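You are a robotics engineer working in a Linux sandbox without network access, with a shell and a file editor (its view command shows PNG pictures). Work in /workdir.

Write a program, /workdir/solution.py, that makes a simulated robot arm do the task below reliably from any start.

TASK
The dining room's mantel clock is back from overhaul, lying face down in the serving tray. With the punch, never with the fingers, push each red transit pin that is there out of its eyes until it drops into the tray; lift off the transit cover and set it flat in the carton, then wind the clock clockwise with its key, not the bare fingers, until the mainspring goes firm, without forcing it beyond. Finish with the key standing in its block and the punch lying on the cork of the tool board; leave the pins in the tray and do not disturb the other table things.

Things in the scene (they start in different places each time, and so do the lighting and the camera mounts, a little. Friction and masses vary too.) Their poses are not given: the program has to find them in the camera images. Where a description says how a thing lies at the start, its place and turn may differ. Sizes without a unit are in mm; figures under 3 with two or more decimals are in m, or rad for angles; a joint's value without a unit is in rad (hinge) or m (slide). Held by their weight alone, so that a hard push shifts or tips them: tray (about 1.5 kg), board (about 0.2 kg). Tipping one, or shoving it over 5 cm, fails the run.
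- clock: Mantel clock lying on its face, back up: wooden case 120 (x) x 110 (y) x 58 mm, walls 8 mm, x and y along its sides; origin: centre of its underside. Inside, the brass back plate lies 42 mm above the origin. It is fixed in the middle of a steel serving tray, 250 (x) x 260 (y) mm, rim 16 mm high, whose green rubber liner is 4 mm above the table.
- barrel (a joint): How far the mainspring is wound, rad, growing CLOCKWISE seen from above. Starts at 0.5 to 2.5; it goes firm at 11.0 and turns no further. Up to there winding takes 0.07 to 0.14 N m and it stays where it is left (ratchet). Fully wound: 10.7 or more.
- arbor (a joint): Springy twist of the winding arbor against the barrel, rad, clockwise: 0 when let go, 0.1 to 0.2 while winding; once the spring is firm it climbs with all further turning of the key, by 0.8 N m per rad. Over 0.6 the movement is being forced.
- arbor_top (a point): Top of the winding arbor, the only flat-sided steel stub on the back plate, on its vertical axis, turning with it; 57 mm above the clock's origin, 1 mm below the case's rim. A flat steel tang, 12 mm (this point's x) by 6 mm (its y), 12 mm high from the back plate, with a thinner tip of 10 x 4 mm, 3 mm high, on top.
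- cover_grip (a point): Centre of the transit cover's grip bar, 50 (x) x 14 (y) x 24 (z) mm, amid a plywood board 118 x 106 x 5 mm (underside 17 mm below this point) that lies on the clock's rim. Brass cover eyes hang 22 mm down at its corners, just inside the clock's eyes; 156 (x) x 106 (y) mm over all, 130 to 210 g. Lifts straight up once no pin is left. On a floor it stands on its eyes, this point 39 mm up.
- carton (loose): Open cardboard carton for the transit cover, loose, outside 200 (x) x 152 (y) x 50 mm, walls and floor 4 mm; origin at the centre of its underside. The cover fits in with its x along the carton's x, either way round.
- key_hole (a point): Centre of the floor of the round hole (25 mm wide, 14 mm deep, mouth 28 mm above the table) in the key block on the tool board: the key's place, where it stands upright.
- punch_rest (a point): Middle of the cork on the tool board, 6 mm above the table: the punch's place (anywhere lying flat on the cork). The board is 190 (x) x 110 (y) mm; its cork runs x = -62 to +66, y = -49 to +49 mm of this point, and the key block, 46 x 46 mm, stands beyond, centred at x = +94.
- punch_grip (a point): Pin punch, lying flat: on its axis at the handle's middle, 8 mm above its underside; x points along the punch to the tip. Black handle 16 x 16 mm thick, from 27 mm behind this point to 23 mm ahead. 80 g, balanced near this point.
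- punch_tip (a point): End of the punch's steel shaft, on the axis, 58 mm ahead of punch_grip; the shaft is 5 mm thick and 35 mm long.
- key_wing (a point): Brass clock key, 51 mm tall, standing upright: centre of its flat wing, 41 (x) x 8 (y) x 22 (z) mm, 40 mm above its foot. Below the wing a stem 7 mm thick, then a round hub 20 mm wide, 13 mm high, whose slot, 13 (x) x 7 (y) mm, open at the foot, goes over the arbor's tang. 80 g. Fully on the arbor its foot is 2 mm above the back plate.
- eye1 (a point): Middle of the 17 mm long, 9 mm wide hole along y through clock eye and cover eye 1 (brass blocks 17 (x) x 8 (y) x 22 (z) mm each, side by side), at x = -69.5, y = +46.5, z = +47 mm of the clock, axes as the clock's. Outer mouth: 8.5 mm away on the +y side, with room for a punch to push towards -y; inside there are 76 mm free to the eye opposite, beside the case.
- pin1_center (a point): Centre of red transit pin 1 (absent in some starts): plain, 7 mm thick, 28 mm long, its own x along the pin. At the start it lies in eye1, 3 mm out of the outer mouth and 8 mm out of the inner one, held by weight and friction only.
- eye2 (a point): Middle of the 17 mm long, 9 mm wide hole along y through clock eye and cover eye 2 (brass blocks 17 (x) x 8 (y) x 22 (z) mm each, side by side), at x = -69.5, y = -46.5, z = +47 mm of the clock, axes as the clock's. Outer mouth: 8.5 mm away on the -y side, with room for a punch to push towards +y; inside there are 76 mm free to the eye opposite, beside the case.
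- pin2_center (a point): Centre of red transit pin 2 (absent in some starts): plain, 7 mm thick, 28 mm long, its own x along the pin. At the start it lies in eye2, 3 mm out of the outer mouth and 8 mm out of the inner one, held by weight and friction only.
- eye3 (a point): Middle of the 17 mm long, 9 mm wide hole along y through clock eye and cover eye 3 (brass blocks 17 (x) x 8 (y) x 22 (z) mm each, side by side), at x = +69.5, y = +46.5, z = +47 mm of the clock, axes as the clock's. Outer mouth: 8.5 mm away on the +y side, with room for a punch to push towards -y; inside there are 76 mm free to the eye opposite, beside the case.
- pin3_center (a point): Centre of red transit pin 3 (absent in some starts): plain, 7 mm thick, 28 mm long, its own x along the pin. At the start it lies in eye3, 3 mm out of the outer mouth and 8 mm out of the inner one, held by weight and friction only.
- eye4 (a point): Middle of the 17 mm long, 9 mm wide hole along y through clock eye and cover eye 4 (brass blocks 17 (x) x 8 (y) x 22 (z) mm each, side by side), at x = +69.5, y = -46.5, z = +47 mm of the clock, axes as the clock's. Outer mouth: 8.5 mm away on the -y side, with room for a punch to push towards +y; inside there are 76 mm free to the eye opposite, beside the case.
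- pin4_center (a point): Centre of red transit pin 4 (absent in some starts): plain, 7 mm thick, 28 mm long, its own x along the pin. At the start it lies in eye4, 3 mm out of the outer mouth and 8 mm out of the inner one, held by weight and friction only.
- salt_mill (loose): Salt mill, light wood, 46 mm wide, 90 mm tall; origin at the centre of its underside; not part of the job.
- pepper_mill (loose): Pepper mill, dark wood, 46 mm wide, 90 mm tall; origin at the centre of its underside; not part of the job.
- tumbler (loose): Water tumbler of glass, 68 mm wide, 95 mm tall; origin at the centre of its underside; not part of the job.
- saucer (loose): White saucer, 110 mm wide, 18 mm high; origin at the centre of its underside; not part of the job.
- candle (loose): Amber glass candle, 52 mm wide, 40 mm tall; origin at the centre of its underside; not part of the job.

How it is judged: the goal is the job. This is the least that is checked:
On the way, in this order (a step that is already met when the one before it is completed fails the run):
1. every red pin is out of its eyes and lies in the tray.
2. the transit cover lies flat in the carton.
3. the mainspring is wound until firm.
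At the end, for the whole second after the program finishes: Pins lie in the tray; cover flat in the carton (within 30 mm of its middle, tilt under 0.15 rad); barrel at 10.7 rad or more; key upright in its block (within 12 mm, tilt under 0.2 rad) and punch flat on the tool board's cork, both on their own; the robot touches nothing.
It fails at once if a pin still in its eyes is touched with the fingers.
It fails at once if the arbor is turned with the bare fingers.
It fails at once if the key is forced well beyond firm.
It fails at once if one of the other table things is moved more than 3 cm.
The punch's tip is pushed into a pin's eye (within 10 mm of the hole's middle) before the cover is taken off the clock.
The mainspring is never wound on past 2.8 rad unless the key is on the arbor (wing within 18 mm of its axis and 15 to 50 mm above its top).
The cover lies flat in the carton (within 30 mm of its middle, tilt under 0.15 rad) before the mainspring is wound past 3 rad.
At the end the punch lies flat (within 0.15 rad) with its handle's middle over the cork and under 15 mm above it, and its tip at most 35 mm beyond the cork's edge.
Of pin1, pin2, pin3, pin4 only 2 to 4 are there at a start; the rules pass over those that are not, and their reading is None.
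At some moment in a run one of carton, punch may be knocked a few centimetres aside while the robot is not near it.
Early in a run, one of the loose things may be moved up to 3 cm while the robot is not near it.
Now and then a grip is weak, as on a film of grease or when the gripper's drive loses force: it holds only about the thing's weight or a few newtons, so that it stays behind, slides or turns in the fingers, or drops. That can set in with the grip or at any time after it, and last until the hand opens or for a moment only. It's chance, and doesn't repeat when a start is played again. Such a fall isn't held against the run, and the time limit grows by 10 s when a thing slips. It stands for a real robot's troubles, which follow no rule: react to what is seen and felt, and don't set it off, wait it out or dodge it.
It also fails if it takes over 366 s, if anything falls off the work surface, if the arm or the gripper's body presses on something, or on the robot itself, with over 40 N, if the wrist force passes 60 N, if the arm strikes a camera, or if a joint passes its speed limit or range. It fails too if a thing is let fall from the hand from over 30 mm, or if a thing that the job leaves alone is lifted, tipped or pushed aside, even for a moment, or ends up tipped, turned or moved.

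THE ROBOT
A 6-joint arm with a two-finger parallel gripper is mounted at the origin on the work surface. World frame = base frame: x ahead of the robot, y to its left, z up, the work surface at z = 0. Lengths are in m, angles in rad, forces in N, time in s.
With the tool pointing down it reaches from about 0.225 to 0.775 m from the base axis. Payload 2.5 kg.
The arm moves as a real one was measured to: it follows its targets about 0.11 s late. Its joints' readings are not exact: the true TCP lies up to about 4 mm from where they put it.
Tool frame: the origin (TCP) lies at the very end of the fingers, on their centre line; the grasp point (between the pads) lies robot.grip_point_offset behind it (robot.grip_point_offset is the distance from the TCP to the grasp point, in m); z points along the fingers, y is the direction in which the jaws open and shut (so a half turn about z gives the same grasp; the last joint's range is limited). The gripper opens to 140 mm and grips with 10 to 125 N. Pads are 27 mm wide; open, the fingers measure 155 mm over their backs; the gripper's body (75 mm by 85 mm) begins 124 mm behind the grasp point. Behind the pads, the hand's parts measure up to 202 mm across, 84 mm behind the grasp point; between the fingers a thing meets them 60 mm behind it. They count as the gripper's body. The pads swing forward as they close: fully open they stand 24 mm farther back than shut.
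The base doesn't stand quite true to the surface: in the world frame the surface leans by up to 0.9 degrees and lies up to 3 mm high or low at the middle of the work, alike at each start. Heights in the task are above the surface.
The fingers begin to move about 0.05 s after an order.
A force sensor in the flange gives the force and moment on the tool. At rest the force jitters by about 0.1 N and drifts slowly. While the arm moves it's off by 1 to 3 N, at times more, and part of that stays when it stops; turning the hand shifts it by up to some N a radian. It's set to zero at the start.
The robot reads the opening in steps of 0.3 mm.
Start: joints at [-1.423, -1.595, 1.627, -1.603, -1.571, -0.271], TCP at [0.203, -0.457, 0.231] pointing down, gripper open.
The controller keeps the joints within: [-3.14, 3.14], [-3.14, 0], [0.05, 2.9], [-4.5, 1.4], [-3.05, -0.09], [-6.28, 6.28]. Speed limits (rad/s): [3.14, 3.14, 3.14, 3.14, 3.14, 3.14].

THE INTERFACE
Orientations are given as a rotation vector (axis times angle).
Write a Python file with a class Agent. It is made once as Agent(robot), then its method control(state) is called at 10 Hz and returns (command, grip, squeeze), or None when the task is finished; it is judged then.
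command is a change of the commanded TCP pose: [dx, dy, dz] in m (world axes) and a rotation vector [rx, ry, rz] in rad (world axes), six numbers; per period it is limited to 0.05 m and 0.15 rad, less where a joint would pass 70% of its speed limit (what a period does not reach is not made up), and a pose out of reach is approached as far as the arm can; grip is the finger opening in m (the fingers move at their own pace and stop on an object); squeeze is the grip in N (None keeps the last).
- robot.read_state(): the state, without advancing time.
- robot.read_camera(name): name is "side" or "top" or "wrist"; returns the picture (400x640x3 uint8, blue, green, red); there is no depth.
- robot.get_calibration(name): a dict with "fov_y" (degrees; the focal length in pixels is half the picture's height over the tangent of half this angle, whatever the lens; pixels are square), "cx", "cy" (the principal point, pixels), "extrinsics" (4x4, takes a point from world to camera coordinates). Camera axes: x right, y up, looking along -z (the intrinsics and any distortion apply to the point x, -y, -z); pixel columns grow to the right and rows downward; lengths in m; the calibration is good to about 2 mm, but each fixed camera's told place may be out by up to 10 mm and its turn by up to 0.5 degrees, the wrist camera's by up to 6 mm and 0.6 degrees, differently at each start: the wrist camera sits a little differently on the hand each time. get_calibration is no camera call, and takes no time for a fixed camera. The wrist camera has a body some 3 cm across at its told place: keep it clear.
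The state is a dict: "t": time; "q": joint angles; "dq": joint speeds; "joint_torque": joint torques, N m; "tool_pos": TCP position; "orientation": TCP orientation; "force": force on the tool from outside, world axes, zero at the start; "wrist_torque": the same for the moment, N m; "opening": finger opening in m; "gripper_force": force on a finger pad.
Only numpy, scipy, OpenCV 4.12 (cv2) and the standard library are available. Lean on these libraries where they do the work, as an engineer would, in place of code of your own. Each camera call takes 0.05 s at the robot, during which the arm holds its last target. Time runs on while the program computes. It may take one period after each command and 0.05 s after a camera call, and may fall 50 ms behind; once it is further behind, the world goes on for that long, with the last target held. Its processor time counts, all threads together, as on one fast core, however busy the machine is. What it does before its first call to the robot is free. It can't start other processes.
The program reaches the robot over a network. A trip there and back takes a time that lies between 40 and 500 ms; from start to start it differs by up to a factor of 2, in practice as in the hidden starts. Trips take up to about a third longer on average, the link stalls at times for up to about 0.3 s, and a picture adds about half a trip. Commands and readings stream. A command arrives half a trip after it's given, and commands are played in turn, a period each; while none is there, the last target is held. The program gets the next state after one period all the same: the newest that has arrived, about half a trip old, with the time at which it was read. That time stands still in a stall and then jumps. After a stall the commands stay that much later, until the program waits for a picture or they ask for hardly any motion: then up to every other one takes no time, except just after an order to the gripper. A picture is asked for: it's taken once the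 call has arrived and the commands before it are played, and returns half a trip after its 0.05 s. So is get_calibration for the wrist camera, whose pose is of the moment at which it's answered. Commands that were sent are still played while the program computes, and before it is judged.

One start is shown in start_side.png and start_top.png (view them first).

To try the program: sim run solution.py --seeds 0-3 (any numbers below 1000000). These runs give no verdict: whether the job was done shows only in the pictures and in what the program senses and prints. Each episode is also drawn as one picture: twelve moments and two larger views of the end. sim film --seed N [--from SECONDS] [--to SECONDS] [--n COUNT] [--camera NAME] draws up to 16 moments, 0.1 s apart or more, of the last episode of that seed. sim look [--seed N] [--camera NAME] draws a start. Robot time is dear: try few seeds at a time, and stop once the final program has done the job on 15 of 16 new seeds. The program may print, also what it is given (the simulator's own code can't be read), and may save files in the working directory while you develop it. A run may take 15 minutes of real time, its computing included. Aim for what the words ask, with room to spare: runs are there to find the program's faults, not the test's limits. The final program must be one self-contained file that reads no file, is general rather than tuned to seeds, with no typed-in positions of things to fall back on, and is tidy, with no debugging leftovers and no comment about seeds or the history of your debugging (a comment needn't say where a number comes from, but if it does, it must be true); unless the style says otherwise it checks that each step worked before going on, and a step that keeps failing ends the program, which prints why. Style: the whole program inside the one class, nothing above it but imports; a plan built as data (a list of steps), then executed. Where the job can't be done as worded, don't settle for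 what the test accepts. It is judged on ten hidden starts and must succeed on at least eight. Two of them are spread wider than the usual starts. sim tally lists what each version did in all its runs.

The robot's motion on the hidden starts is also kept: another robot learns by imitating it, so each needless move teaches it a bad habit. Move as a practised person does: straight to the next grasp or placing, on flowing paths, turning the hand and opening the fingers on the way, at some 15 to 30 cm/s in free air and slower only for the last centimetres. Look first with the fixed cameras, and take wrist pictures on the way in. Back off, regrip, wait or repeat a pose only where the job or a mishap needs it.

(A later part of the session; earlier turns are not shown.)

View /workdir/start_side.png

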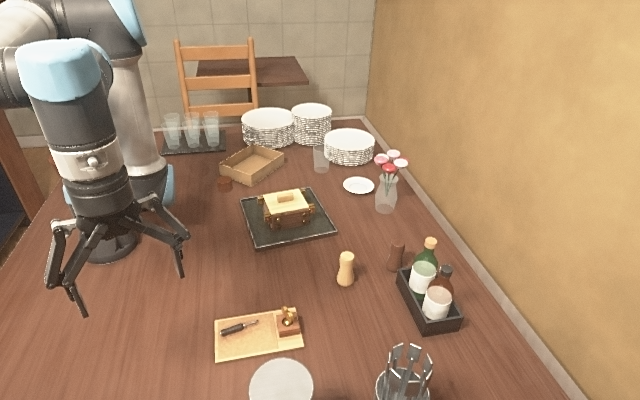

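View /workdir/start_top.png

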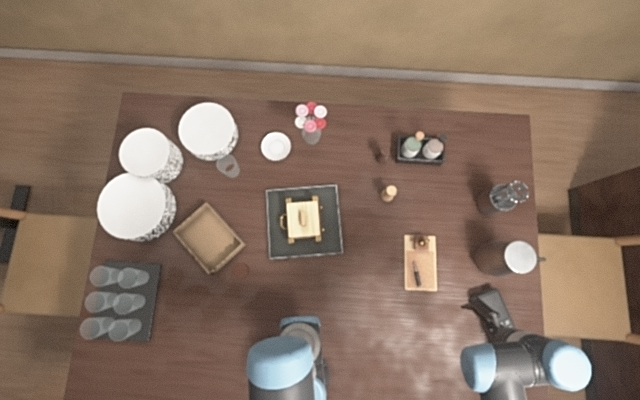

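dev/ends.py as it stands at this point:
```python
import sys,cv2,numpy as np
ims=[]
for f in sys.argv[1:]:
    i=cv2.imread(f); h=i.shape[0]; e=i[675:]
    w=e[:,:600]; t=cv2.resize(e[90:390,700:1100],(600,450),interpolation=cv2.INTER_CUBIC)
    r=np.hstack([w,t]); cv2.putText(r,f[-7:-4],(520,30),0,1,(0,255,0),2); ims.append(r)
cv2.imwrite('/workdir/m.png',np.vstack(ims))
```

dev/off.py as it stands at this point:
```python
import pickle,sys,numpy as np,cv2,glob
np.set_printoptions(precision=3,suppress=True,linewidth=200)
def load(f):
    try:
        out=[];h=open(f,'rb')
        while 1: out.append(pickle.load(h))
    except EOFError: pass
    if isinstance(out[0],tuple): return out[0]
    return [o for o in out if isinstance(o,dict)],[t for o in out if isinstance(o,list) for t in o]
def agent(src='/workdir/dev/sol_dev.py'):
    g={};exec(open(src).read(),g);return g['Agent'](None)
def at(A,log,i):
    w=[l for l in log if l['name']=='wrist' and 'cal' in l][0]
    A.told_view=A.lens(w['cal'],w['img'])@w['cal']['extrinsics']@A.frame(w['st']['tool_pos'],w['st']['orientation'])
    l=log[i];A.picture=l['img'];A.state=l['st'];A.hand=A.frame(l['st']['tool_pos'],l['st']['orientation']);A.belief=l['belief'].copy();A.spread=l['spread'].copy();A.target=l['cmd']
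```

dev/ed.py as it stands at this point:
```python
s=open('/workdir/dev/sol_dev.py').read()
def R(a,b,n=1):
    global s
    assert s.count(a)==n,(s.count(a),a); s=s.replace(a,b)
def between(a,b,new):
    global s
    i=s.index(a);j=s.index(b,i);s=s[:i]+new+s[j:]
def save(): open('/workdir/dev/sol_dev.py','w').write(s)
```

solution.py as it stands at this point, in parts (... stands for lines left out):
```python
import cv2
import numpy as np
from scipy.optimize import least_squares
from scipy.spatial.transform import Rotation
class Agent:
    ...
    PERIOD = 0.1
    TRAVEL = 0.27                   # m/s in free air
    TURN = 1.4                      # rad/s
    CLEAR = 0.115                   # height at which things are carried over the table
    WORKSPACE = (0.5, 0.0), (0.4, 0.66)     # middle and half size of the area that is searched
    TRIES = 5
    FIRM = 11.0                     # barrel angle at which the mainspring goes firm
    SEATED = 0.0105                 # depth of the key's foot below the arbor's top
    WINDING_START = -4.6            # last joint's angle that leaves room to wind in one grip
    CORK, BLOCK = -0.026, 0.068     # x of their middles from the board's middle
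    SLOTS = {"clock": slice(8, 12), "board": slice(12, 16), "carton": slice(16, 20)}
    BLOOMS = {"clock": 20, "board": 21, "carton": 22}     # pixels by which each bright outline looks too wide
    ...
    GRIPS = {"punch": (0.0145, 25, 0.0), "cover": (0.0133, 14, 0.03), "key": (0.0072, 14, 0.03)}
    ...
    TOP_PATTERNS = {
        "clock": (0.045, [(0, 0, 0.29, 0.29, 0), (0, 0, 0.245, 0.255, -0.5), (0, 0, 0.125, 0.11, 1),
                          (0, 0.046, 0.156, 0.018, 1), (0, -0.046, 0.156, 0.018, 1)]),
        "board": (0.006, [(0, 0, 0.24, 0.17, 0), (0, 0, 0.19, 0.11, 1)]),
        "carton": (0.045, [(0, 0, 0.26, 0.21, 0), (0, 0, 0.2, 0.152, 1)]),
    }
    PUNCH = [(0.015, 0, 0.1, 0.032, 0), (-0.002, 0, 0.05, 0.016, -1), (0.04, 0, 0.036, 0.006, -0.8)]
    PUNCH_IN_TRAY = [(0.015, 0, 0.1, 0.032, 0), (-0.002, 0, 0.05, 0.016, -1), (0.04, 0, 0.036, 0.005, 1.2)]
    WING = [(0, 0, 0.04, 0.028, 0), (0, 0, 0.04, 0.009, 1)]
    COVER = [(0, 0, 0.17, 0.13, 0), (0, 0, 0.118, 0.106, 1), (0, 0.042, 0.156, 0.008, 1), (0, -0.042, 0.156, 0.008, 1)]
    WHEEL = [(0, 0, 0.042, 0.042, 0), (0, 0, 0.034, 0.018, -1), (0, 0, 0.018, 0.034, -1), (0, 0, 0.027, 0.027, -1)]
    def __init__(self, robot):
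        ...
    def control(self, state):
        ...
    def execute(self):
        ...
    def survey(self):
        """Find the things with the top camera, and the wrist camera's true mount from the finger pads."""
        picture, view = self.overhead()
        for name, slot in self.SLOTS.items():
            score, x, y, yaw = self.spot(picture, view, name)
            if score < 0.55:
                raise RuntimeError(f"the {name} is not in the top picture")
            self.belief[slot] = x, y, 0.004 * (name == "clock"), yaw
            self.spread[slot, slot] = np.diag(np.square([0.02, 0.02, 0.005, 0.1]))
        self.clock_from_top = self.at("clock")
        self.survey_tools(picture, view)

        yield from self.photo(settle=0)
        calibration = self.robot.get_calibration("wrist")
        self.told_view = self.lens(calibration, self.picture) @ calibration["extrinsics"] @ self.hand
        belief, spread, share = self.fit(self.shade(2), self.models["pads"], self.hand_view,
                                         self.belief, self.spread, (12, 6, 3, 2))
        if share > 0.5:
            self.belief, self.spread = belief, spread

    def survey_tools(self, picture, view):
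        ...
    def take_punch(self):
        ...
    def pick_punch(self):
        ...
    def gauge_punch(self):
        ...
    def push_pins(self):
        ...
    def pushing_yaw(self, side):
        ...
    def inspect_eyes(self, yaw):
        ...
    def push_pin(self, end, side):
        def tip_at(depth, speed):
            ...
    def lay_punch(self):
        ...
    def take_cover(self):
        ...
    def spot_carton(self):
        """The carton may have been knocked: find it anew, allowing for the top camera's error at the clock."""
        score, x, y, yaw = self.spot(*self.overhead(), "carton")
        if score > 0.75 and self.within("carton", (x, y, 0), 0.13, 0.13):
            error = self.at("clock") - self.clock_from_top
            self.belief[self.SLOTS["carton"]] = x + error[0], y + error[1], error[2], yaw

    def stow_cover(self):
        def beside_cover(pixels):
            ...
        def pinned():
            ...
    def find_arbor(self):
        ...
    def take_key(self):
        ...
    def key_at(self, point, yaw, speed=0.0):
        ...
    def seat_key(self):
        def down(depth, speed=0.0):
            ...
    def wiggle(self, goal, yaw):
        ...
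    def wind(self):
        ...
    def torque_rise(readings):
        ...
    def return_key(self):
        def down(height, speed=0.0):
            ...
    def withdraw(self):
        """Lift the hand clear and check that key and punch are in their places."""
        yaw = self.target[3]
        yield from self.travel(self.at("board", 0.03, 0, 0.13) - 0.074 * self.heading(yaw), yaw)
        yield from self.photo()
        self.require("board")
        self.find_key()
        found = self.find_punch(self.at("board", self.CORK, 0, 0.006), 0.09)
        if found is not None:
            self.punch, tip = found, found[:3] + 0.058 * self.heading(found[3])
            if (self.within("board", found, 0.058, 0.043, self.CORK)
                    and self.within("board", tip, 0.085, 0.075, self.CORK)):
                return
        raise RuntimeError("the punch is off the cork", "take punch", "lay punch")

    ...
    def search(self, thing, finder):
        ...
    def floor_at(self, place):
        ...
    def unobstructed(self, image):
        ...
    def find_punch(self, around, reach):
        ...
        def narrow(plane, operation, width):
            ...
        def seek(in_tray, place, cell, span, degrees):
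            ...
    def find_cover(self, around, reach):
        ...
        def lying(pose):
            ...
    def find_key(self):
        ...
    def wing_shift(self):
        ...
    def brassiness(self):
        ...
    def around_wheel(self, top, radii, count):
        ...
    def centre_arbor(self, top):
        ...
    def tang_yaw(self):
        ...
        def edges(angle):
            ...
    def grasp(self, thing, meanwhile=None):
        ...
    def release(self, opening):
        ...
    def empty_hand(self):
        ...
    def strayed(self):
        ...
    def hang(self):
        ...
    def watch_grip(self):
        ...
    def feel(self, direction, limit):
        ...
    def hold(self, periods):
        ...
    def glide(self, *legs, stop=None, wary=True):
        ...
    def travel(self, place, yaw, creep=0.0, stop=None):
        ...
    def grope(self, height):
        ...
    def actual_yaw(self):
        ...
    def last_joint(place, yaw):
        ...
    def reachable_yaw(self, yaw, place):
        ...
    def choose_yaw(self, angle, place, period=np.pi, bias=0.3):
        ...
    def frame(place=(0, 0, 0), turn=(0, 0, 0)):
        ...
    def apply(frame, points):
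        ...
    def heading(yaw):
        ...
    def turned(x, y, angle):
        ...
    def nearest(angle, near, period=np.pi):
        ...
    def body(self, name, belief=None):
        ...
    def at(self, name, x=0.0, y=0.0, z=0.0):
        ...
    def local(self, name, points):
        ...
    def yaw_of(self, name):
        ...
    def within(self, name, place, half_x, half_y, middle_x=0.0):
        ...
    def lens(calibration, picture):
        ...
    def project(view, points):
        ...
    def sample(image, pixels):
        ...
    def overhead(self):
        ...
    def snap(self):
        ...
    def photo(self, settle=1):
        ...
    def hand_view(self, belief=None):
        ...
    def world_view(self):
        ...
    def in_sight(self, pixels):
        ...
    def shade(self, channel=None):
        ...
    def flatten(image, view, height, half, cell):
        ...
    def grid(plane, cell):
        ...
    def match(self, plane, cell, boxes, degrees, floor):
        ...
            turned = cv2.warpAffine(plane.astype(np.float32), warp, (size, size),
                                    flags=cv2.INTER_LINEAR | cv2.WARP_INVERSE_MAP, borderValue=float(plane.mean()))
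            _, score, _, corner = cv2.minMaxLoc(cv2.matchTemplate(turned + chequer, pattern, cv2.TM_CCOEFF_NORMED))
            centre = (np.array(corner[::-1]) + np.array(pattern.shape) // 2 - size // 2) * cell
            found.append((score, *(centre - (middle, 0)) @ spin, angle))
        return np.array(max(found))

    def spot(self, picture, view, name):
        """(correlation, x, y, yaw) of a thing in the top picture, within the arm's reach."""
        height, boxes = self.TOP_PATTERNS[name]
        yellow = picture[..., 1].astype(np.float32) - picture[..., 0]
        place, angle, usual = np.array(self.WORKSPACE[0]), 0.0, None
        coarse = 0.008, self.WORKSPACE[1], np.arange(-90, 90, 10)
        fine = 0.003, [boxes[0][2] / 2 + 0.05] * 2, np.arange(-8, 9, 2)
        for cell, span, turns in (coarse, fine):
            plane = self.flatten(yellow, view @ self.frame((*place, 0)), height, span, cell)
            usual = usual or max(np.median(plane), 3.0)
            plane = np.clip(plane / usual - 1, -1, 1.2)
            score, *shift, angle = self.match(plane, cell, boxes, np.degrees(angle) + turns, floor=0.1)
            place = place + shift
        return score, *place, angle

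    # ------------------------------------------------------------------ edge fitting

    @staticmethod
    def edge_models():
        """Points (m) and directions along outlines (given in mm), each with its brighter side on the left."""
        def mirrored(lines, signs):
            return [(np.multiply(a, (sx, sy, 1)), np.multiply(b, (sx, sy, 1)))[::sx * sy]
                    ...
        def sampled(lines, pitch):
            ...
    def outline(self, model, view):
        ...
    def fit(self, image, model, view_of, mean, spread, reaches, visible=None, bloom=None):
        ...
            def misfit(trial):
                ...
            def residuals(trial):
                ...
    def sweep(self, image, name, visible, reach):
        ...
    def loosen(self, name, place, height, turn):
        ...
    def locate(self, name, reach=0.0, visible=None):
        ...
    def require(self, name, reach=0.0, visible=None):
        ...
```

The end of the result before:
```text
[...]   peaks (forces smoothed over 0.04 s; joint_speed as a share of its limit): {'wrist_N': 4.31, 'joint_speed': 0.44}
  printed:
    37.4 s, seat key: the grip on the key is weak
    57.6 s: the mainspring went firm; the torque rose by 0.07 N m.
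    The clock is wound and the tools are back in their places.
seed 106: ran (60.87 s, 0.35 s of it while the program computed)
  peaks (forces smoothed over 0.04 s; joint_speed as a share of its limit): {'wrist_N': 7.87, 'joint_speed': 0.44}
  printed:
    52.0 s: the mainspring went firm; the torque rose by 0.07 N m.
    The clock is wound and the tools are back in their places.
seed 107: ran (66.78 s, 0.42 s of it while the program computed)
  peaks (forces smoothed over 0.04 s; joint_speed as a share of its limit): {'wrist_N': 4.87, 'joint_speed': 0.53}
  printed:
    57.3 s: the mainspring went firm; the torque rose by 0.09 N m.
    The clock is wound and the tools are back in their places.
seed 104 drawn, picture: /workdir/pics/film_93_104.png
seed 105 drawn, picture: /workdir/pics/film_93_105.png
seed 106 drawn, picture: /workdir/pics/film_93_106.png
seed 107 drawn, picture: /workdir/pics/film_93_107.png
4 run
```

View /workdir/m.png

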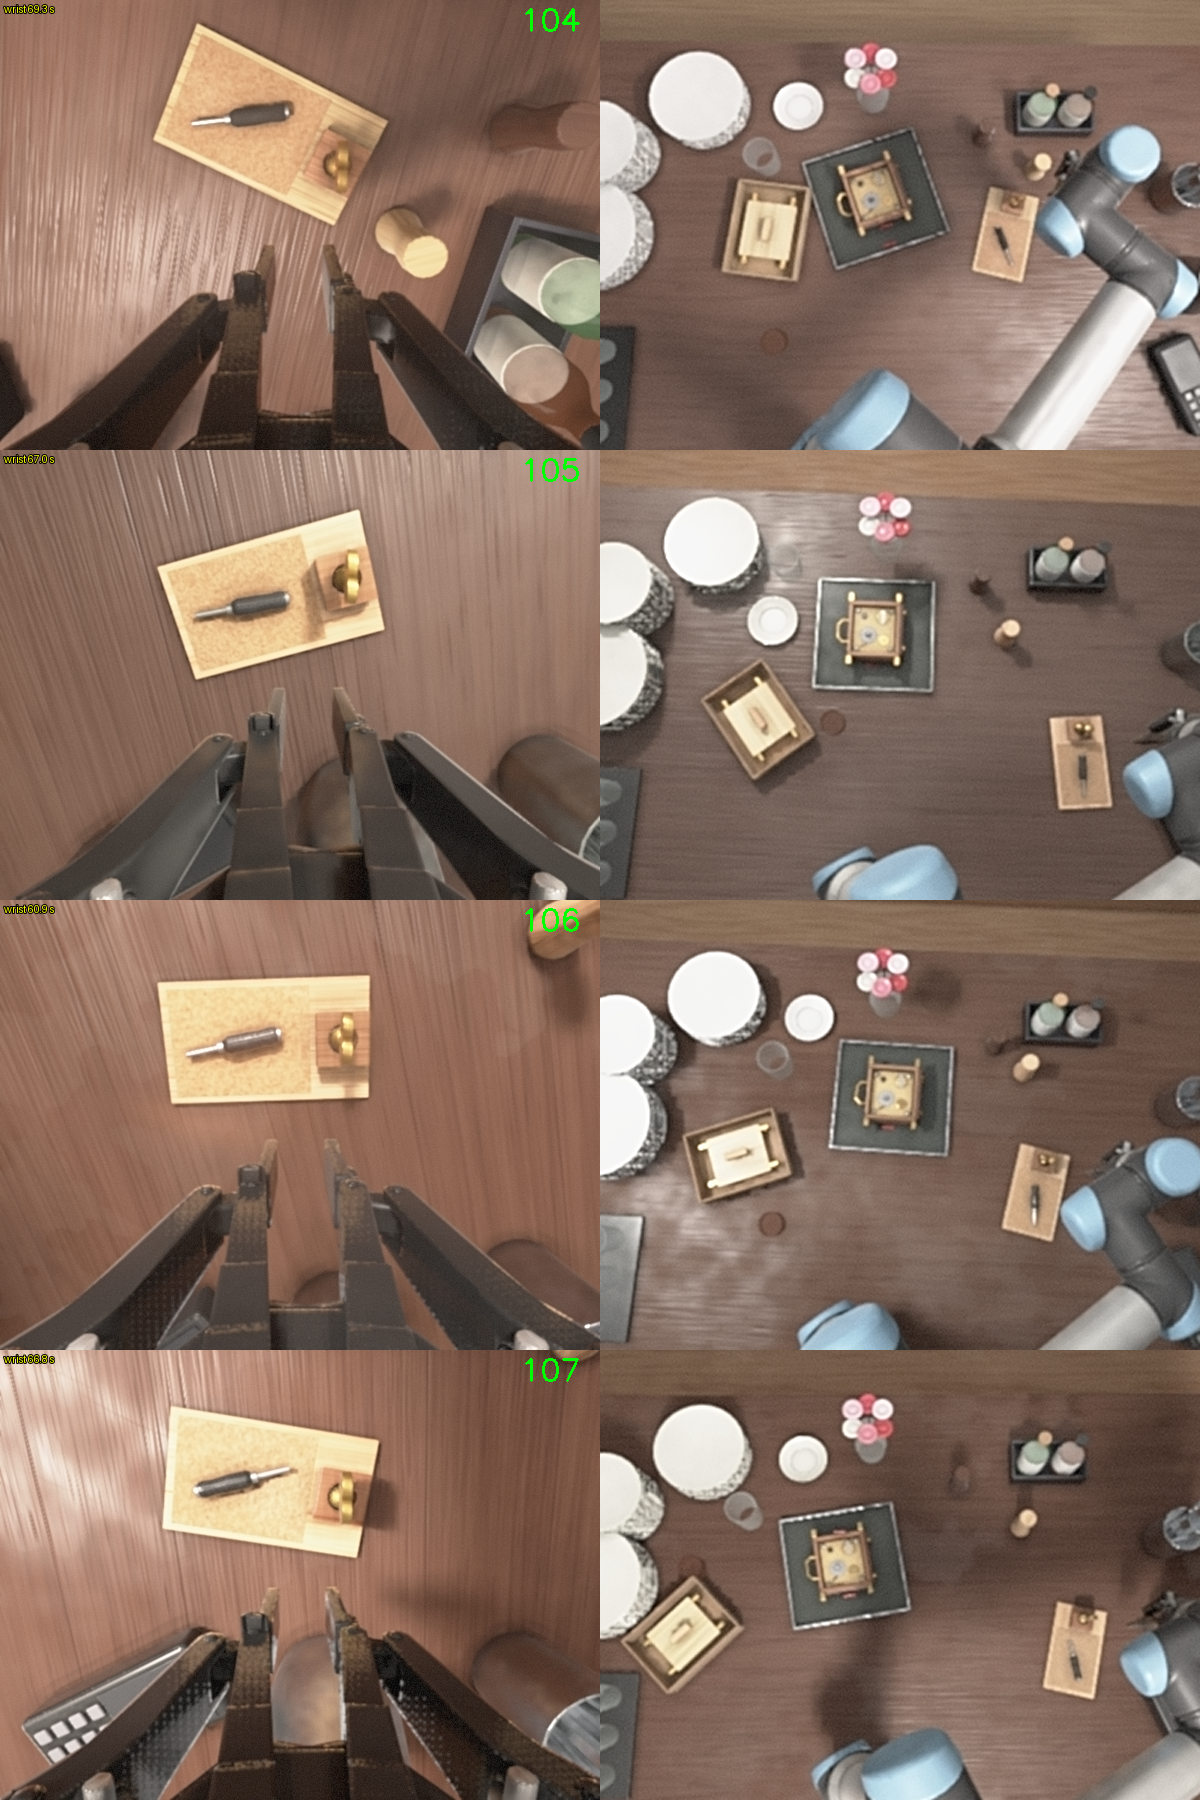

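```bash
cd /workdir && sim run solution.py --seeds 108-111 | tee -a dev/final.txt; python3 dev/ends.py $(ls -t pics/film_*_1??.png | head -4 | sort)
```

View /workdir/m.png

```text
seed 108: ran (66.33 s, 0.3 s of it while the program computed)
  peaks (forces smoothed over 0.04 s; joint_speed as a share of its limit): {'wrist_N': 3.65, 'joint_speed': 0.44}
  printed:
    57.7 s: the mainspring went firm; the torque rose by 0.07 N m.
    The clock is wound and the tools are back in their places.
seed 109: ran (47.58 s, 1.77 s of it while the program computed)
  peaks (forces smoothed over 0.04 s; joint_speed as a share of its limit): {'wrist_N': 4.57, 'joint_speed': 0.52}
  printed:
    32.0 s, stow cover: the carton is not where it was seen
    35.4 s, stow cover: the carton is not where it was seen
    38.9 s, stow cover: the carton is not where it was seen
    42.5 s, stow cover: the carton is not where it was seen
    45.9 s, stow cover: the carton is not where it was seen
    Giving up: 'stow cover' keeps failing.
seed 110: ran (62.35 s, 0.35 s of it while the program computed)
  peaks (forces smoothed over 0.04 s; joint_speed as a share of its limit): {'wrist_N': 4.24, 'joint_speed': 0.44}
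  printed:
    53.4 s: the mainspring went firm; the torque rose by 0.09 N m.
    The clock is wound and the tools are back in their places.
seed 111: ran (67.63 s, 0.42 s of it while the program computed)
  peaks (forces smoothed over 0.04 s; joint_speed as a share of its limit): {'wrist_N': 3.98, 'joint_speed': 0.56}
  printed:
    58.6 s: the mainspring went firm; the torque rose by 0.08 N m.
    The clock is wound and the tools are back in their places.
seed 108 drawn, picture: /workdir/pics/film_97_108.png
seed 109 drawn, picture: /workdir/pics/film_97_109.png
seed 110 drawn, picture: /workdir/pics/film_97_110.png
seed 111 drawn, picture: /workdir/pics/film_97_111.png
4 run
```

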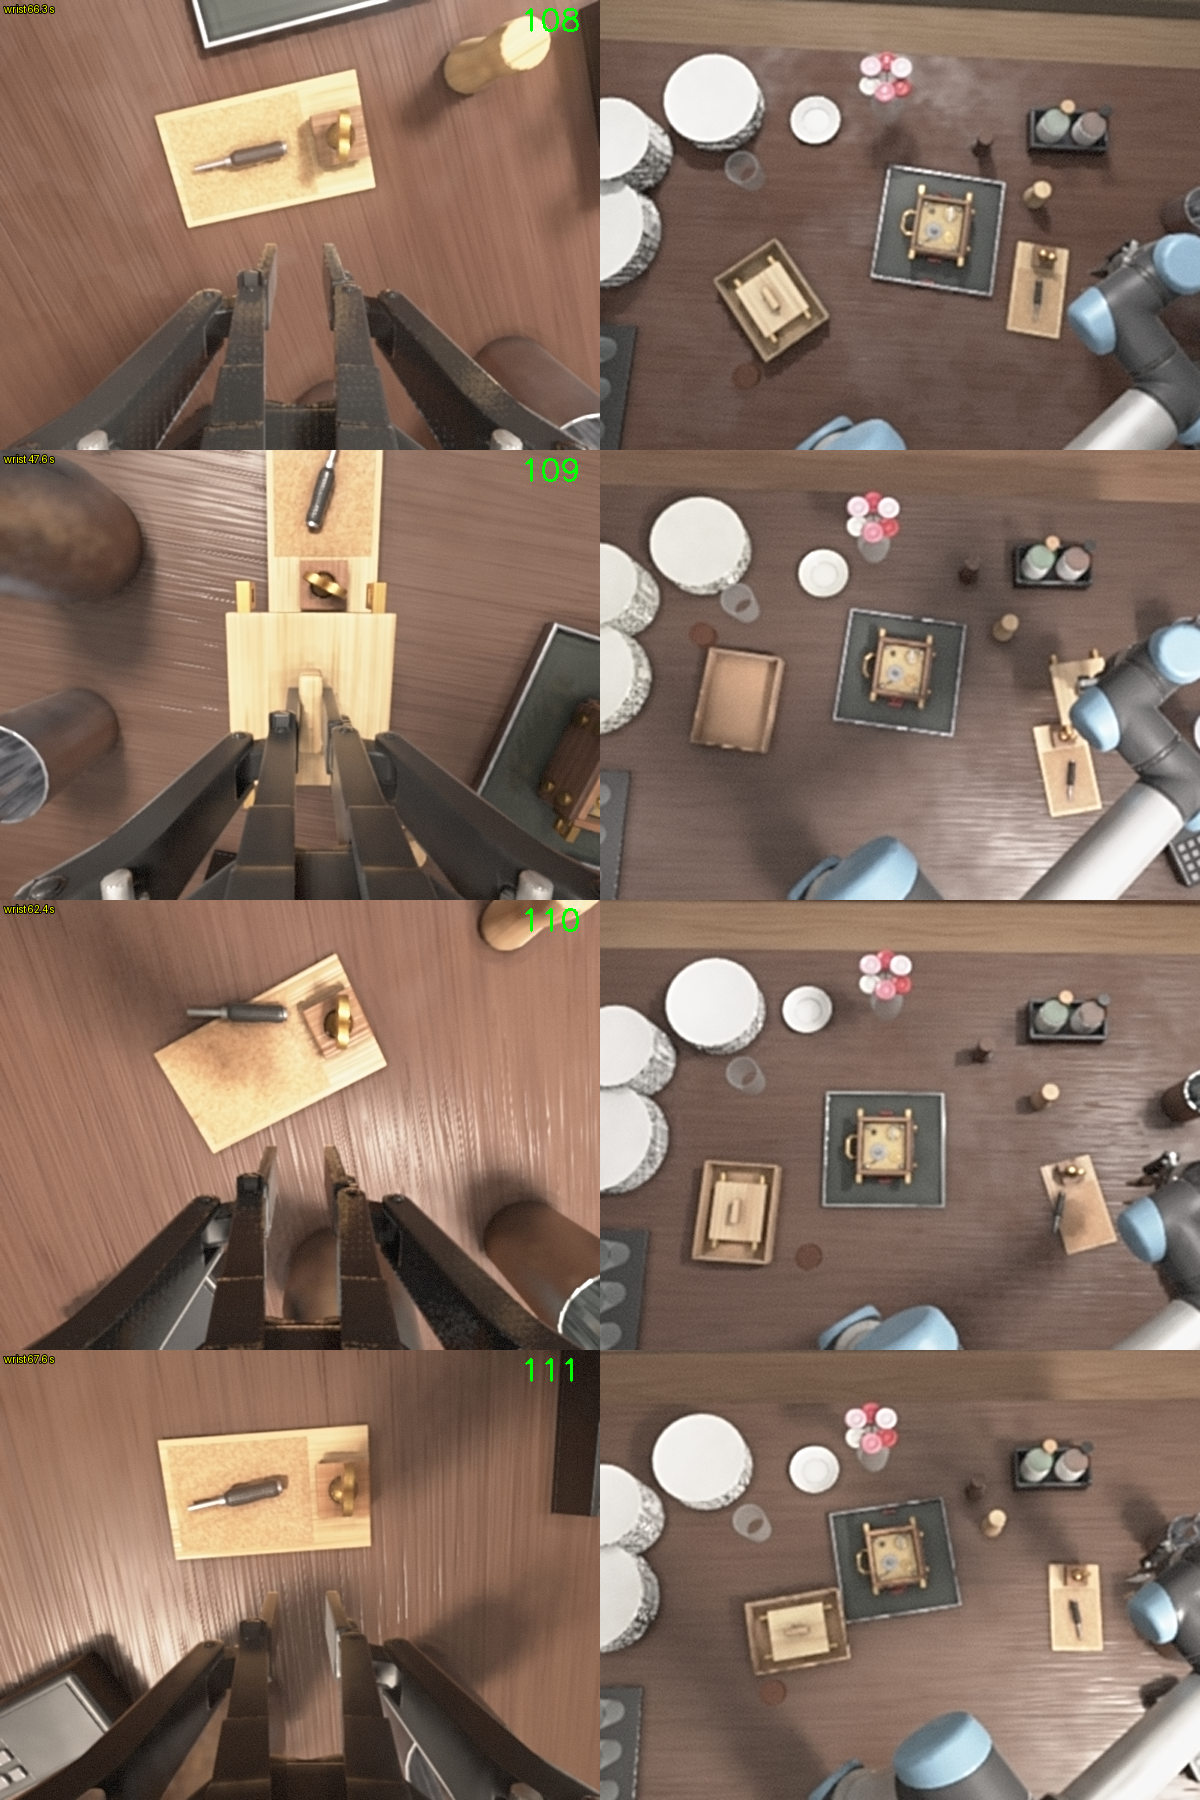

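```bash
cd /workdir && time sim look --seed 109 --camera top; ls pics | grep -v "^film\|^part" | head -80; ls dev
```

```text
picture: /workdir/pics/look_18.png
look_1.png
look_10.png
look_11.png
look_12.png
look_13.png
look_14.png
look_15.png
look_16.png
look_17.png
look_18.png
look_2.png
look_3.png
look_4.png
look_5.png
look_6.png
look_7.png
look_8.png
look_9.png
all.txt
arb.py
arb2.py
ba.py
base.py
c1.py
core.py
e10.py
e9.py
ed.py
ends.py
exp2.py
exp3.py
fault.py
fault.txt
final.txt
go.sh
key.py
key2.py
last.txt
logmix.py
mont.py
off.py
pads.py
pf.py
probe0.py
probe1.py
run.py
show.py
sol_dev.py
sol_v15.py
strip.py
t1.py
t2.py
t3.py
t4.py
teeth.py
touch.py
touch_25.py
touch_60.py
tq.py
tq2.py
tr.py
zc.py
zoom.py

real	0m1.446s
user	0m0.046s
sys	0m0.017s
```

```bash
cd /workdir && mkdir -p tops && for s in 109 $(seq 200 299); do f=$(sim look --seed $s --camera top | awk '{print $2}'); mv $f tops/$s.png; done; python3 -c "
import cv2; print(cv2.imread('/workdir/tops/109.png').shape)"
```

View /workdir/tops/109.png

```text
(400, 640, 3)
```

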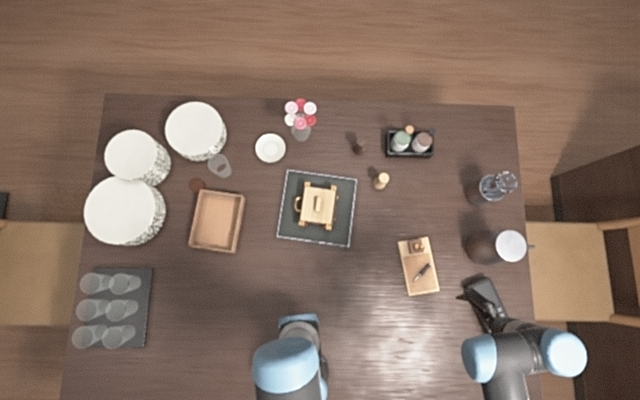

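```bash
cd /workdir/dev && cat > t5.py <<'E'
from off import *
A=agent()
log,_=load('../data/r_9143749821.pkl'); l=[l for l in log if l['name']=='top'][0]
view=A.lens(l['cal'],l['img'])@l['cal']['extrinsics']
rows=[]
for f in sorted(glob.glob('../tops/*.png')):
    p=cv2.imread(f)
    r={n:A.spot(p,view,n) for n in A.SLOTS}
    # rival: best on the wrong half
    W=A.WORKSPACE
    A.WORKSPACE=(0.5,-0.43),(0.4,0.25); rc=A.spot(p,view,'carton')
    A.WORKSPACE=(0.5,0.25),(0.4,0.42); rb=A.spot(p,view,'board'); tc=A.spot(p,view,'carton'); A.WORKSPACE=W
    rows.append([int(f[-7:-4]),*r['clock'],*r['board'],*r['carton'],rb[0],rc[0],tc[0]])
a=np.array(rows); np.set_printoptions(precision=2)
print(a.min(0));print(a.max(0))
print(a[np.argsort(a[:,15]-a[:,14])[:10]]);print(a[np.argsort(a[:,5]-a[:,13])[:6]])
E
python3 t5.py
```

```text
[109.     0.67   0.47  -0.16  -0.42   0.73   0.32  -0.47  -0.35   0.77   0.28  -0.37  -1.64   0.6    0.69   0.77]
[299.     0.88   0.67   0.16   0.38   0.9    0.56   0.36   0.28   0.92   0.62   0.44   1.47   0.9    0.82   0.92]
[[109.     0.71   0.56  -0.02  -0.17   0.81   0.34  -0.37   0.1    0.82   0.34  -0.37   0.1    0.69   0.81   0.77]
 [293.     0.75   0.51  -0.04  -0.28   0.76   0.5   -0.31  -0.1    0.82   0.5   -0.31  -0.1    0.68   0.81   0.78]
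 [250.     0.73   0.56   0.1   -0.24   0.83   0.44  -0.38  -0.17   0.8    0.43  -0.37  -0.14   0.68   0.8    0.78]
 [241.     0.73   0.52   0.09  -0.07   0.77   0.55  -0.3   -0.14   0.82   0.55  -0.29  -0.17   0.68   0.82   0.81]
 [287.     0.75   0.62  -0.03   0.14   0.82   0.37  -0.3    0.03   0.84   0.55   0.35  -1.43   0.69   0.8    0.8 ]
 [203.     0.78   0.5    0.09  -0.21   0.78   0.4   -0.39   0.17   0.82   0.52   0.38  -0.24   0.66   0.81   0.82]
 [270.     0.76   0.51   0.05  -0.21   0.84   0.32  -0.35  -0.17   0.81   0.56   0.35   0.98   0.68   0.79   0.79]
 [248.     0.82   0.6    0.12   0.14   0.9    0.4    0.36   0.03   0.77   0.39   0.36   0.03   0.9    0.75   0.77]
 [208.     0.76   0.55   0.    -0.03   0.8    0.37  -0.25   0.03   0.83   0.46   0.36  -0.73   0.69   0.8    0.82]
 [299.     0.76   0.62  -0.03   0.14   0.76   0.53  -0.3   -0.1    0.84   0.39   0.29  -0.45   0.69   0.81   0.82]]
[[248.     0.82   0.6    0.12   0.14   0.9    0.4    0.36   0.03   0.77   0.39   0.36   0.03   0.9    0.75   0.77]
 [237.     0.77   0.54  -0.07   0.14   0.73   0.5   -0.39   0.21   0.9    0.54   0.29   0.77   0.69   0.79   0.9 ]
 [264.     0.8    0.52  -0.07  -0.38   0.78   0.36  -0.35  -0.14   0.9    0.41   0.29   0.98   0.74   0.77   0.91]
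 [240.     0.85   0.61   0.04   0.     0.84   0.38  -0.33  -0.07   0.87   0.53   0.33   0.94   0.79   0.69   0.86]
 [259.     0.8    0.52  -0.     0.17   0.74   0.38  -0.41  -0.24   0.9    0.32   0.27  -0.56   0.69   0.79   0.9 ]
 [211.     0.84   0.67  -0.     0.03   0.79   0.45  -0.39   0.21   0.84   0.45   0.35   0.73   0.73   0.76   0.85]]
```

```bash
cd /workdir/dev && cat > t6.py <<'E'
from off import *
A=agent()
log,_=load('../data/r_9143749821.pkl'); l=[l for l in log if l['name']=='top'][0]
view=A.lens(l['cal'],l['img'])@l['cal']['extrinsics']
rows=[]
for s in (109,293,250,241,248,237,240):
    p=cv2.imread('../tops/%d.png'%s)
    pl=A.flatten(p,view@A.frame((0.5,0,0)),0.03,(0.3,0.6),0.003)[::-1,::-1]
    b,g,r=cv2.split(pl)
    def n(x): m=np.median(x); return cv2.cvtColor(np.uint8(np.clip(x/m/4*255,0,255)),cv2.COLOR_GRAY2BGR)
    rows.append(np.hstack([np.uint8(pl),n(g-b),n(r-b),n((g-b)/(g+20))]))
cv2.imwrite('../m.png',np.vstack(rows))
E
python3 t6.py
```

View /workdir/m.png

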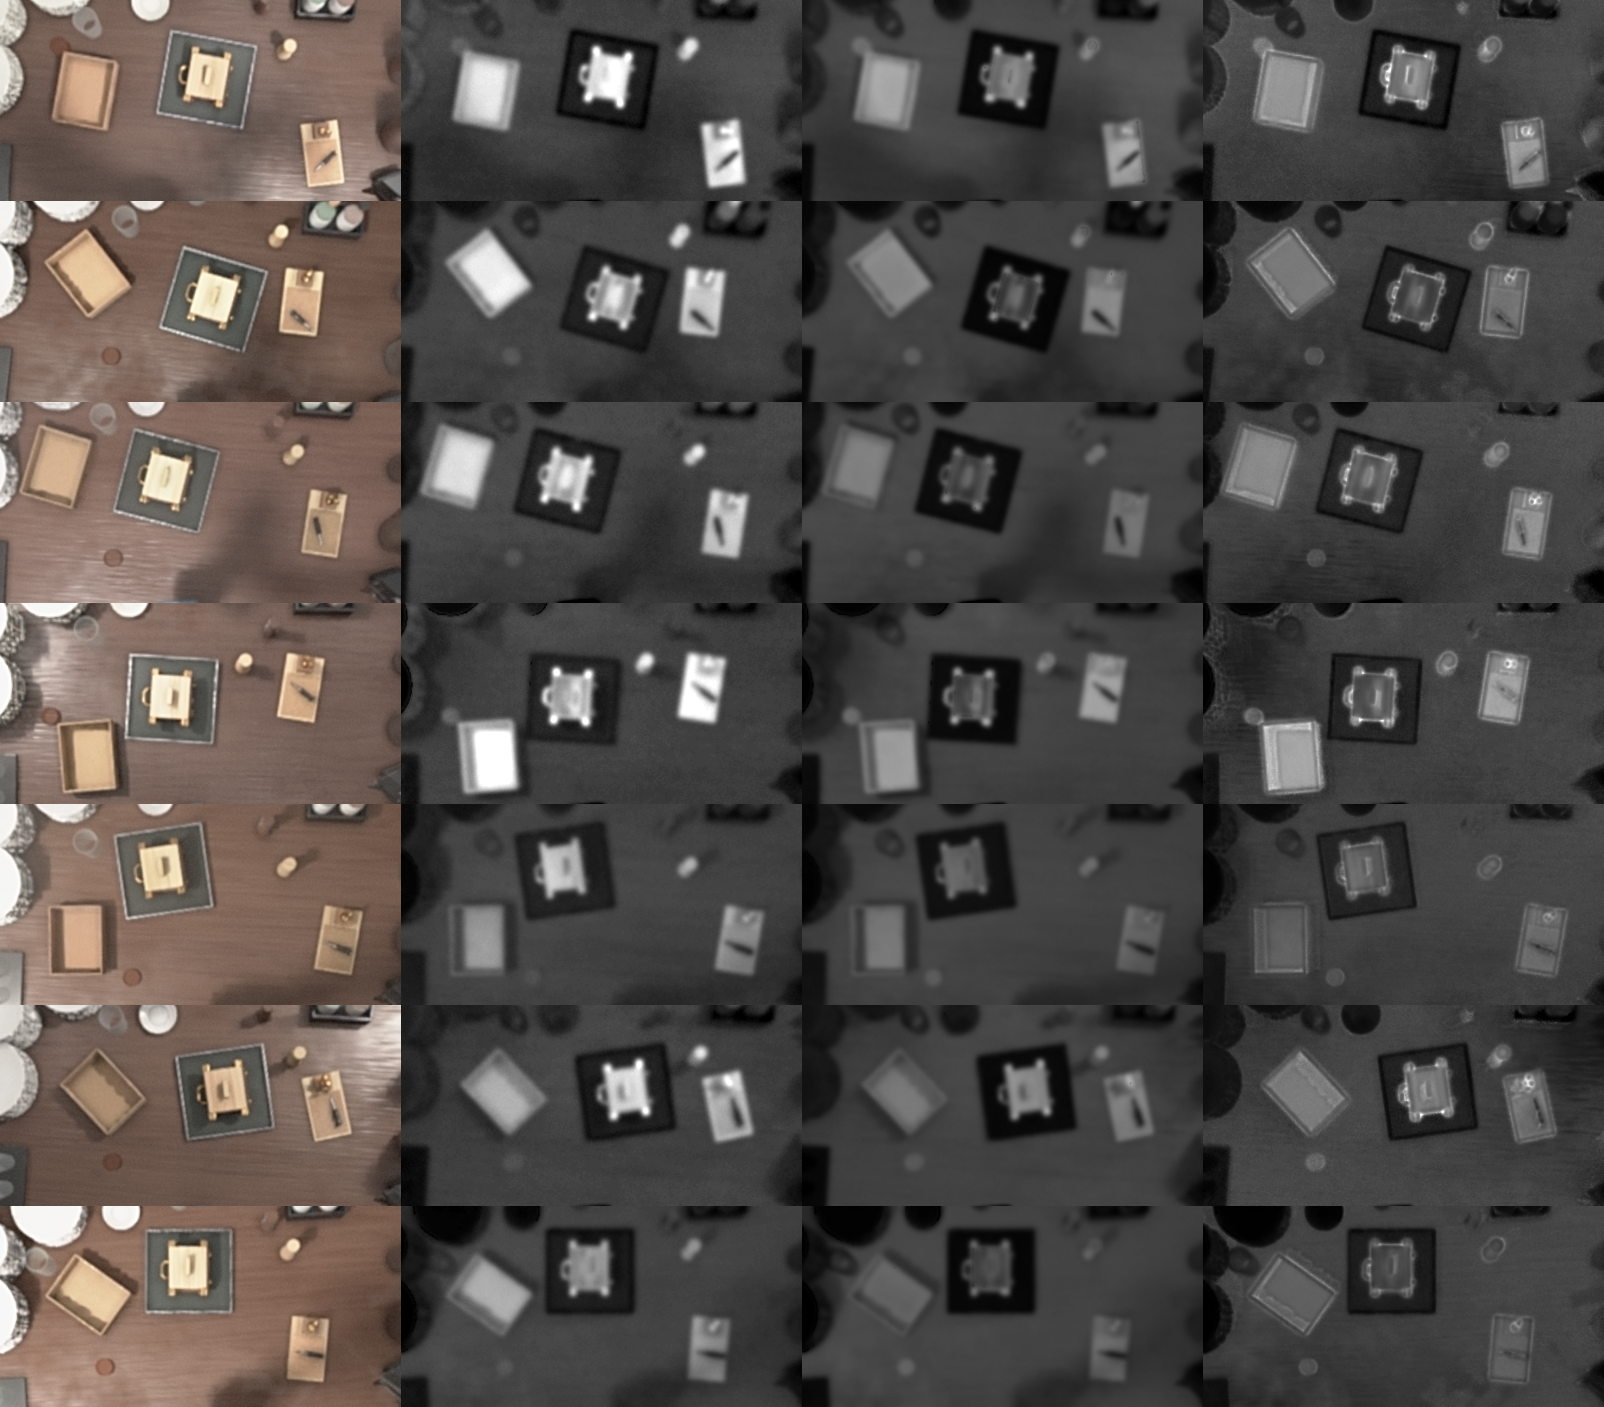

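```bash
cd /workdir/dev && cat > e11.py <<'E'
from ed import *
R('''        for name, slot in self.SLOTS.items():
            score, x, y, yaw = self.spot(picture, view, name)
            if score < 0.55:
''','''        clock = self.spot(picture, view, "clock")
        one = self.spot(picture, view, "board", [clock[1:3]])
        other = self.spot(picture, view, "board", [clock[1:3], one[1:3]])
        # Board and carton look much alike from above, but only the board has the dark punch on it.
        board = min(one, other, key=lambda found: self.evenness(picture, view, *found[1:]))
        carton = self.spot(picture, view, "carton", [clock[1:3], board[1:3]])
        for (name, slot), (score, x, y, yaw) in zip(self.SLOTS.items(), (clock, board, carton)):
            if score < 0.55:
''')
R('''self.spot(*self.overhead(), "carton")''','''self.spot(*self.overhead(), "carton", [self.at("board")[:2]])''')
between('    def spot(self','''    # ------------------------------------------------------------------ edge fitting''','''    def spot(self, picture, view, name, taken=()):
        """(correlation, x, y, yaw) of a thing in the top picture, within the arm's reach but not at a `taken` place."""
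        height, boxes = self.TOP_PATTERNS[name]
        blue, green, _ = cv2.split(picture.astype(np.float32))
        yellow = (green - blue) / (green + 20) * 100 if name == "carton" else green - blue
        place, angle, usual = np.array(self.WORKSPACE[0]), 0.0, None
        coarse = 0.008, self.WORKSPACE[1], np.arange(-90, 90, 10)
        fine = 0.003, [boxes[0][2] / 2 + 0.05] * 2, np.arange(-8, 9, 2)
        for cell, span, turns in (coarse, fine):
            plane = self.flatten(yellow, view @ self.frame((*place, 0)), height, span, cell)
            usual = usual or max(np.median(plane), 3.0)
            plane = np.clip(plane / usual - 1, -1, 1.2)
            for x, y in taken:
                plane[np.hypot(*(self.grid(plane, cell).T + place - (x, y)).T) < 0.09] = 0
            score, *shift, angle = self.match(plane, cell, boxes, np.degrees(angle) + turns, floor=0.1)
            place = place + shift
        return score, *place, angle

    def evenness(self, picture, view, x, y, yaw):
        """The least colour around a place in the top picture, as a share of the usual colour there."""
        plane = self.flatten(picture, view @ self.frame((x, y, 0), (0, 0, yaw)), 0.014, (0.07, 0.036), 0.003)
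        warm = plane[..., 2] - plane[..., 0]
        return warm.min() / max(np.median(warm), 1.0)

''')
R('''found, 0.058, 0.043, self.CORK)''','''found, 0.054, 0.039, self.CORK)''')
R('''tip, 0.085, 0.075, self.CORK)''','''tip, 0.079, 0.064, self.CORK)''')
save()
E
python3 e11.py; cat > t5.py <<'E'
from off import *
import time,os
A=agent(); B=agent('/workdir/solution.py')
log,_=load('../data/r_9143749821.pkl'); l=[l for l in log if l['name']=='top'][0]
view=A.lens(l['cal'],l['img'])@l['cal']['extrinsics']
rows=[];ims=[]
for f in sorted(glob.glob('../tops/*.png')):
    p=cv2.imread(f); t=time.time()
    clock=A.spot(p,view,'clock'); one=A.spot(p,view,'board',[clock[1:3]]); other=A.spot(p,view,'board',[clock[1:3],one[1:3]])
    ev=sorted((A.evenness(p,view,*o[1:]),o) for o in (one,other)); board=ev[0][1]
    carton=A.spot(p,view,'carton',[clock[1:3],board[1:3]]); t=time.time()-t
    rows.append([int(f[-7:-4]),*clock,*board,*carton,ev[0][0],ev[1][0],np.hypot(ev[1][1][1]-carton[1],ev[1][1][2]-carton[2]),t])
    im=np.uint8(A.flatten(p,view@A.frame((*carton[1:3],0),(0,0,carton[3])),0.05,(0.13,0.11),0.002)).copy()
    cv2.rectangle(im,(55-38,65-50),(55+38,65+50),(0,255,0),1); ims.append(im)
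a=np.array(rows); np.set_printoptions(precision=2)
print(a.min(0));print(a.max(0))
print(a[np.argsort(a[:,14]-a[:,13])[:5]]); print(a[np.argsort(a[:,9])[:5]])
cv2.imwrite('../m.png',np.vstack([np.hstack(ims[i:i+14]) for i in range(0,98,14)]))
# logged runs: top estimate against the wrist camera's
E
python3 t5.py
```

View /workdir/m.png

```text
[109.     0.67   0.47  -0.16  -0.42   0.73   0.32  -0.47  -0.35   0.7    0.28  -0.08  -1.61   0.09   0.52   0.     0.15]
[299.     0.88   0.67   0.16   0.38   0.89   0.56  -0.22   0.28   0.9    0.65   0.43   1.5    0.51   0.98   0.4    0.25]
[[291.     0.76   0.59  -0.06  -0.35   0.84   0.47  -0.26  -0.28   0.84   0.47   0.22  -0.07   0.39   0.52   0.05   0.19]
 [241.     0.73   0.52   0.09  -0.07   0.77   0.55  -0.3   -0.14   0.81   0.34   0.33   0.07   0.41   0.57   0.06   0.25]
 [284.     0.73   0.5   -0.07   0.28   0.77   0.38  -0.41   0.03   0.87   0.42   0.26  -1.61   0.34   0.53   0.06   0.22]
 [265.     0.8    0.58  -0.01   0.17   0.87   0.54  -0.32   0.07   0.87   0.54   0.3   -0.24   0.39   0.6    0.05   0.22]
 [262.     0.79   0.58   0.08   0.17   0.87   0.43  -0.29   0.     0.82   0.35   0.31   0.31   0.42   0.63   0.06   0.22]]
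[[276.     0.84   0.55  -0.07   0.35   0.83   0.41  -0.36   0.14   0.7    0.55  -0.08   0.31   0.38   0.91   0.34   0.24]
 [218.     0.79   0.61  -0.07   0.07   0.82   0.38  -0.26   0.1    0.72   0.49   0.25  -0.87   0.27   0.96   0.01   0.25]
 [201.     0.8    0.62  -0.01   0.07   0.82   0.56  -0.29  -0.28   0.73   0.55   0.34  -1.47   0.36   0.78   0.02   0.24]
 [275.     0.83   0.63   0.12  -0.31   0.84   0.37  -0.39  -0.1    0.73   0.42   0.36  -0.91   0.43   0.89   0.01   0.22]
 [292.     0.81   0.56   0.06   0.21   0.85   0.47  -0.33  -0.28   0.73   0.41   0.3    0.56   0.41   0.89   0.02   0.21]]
```

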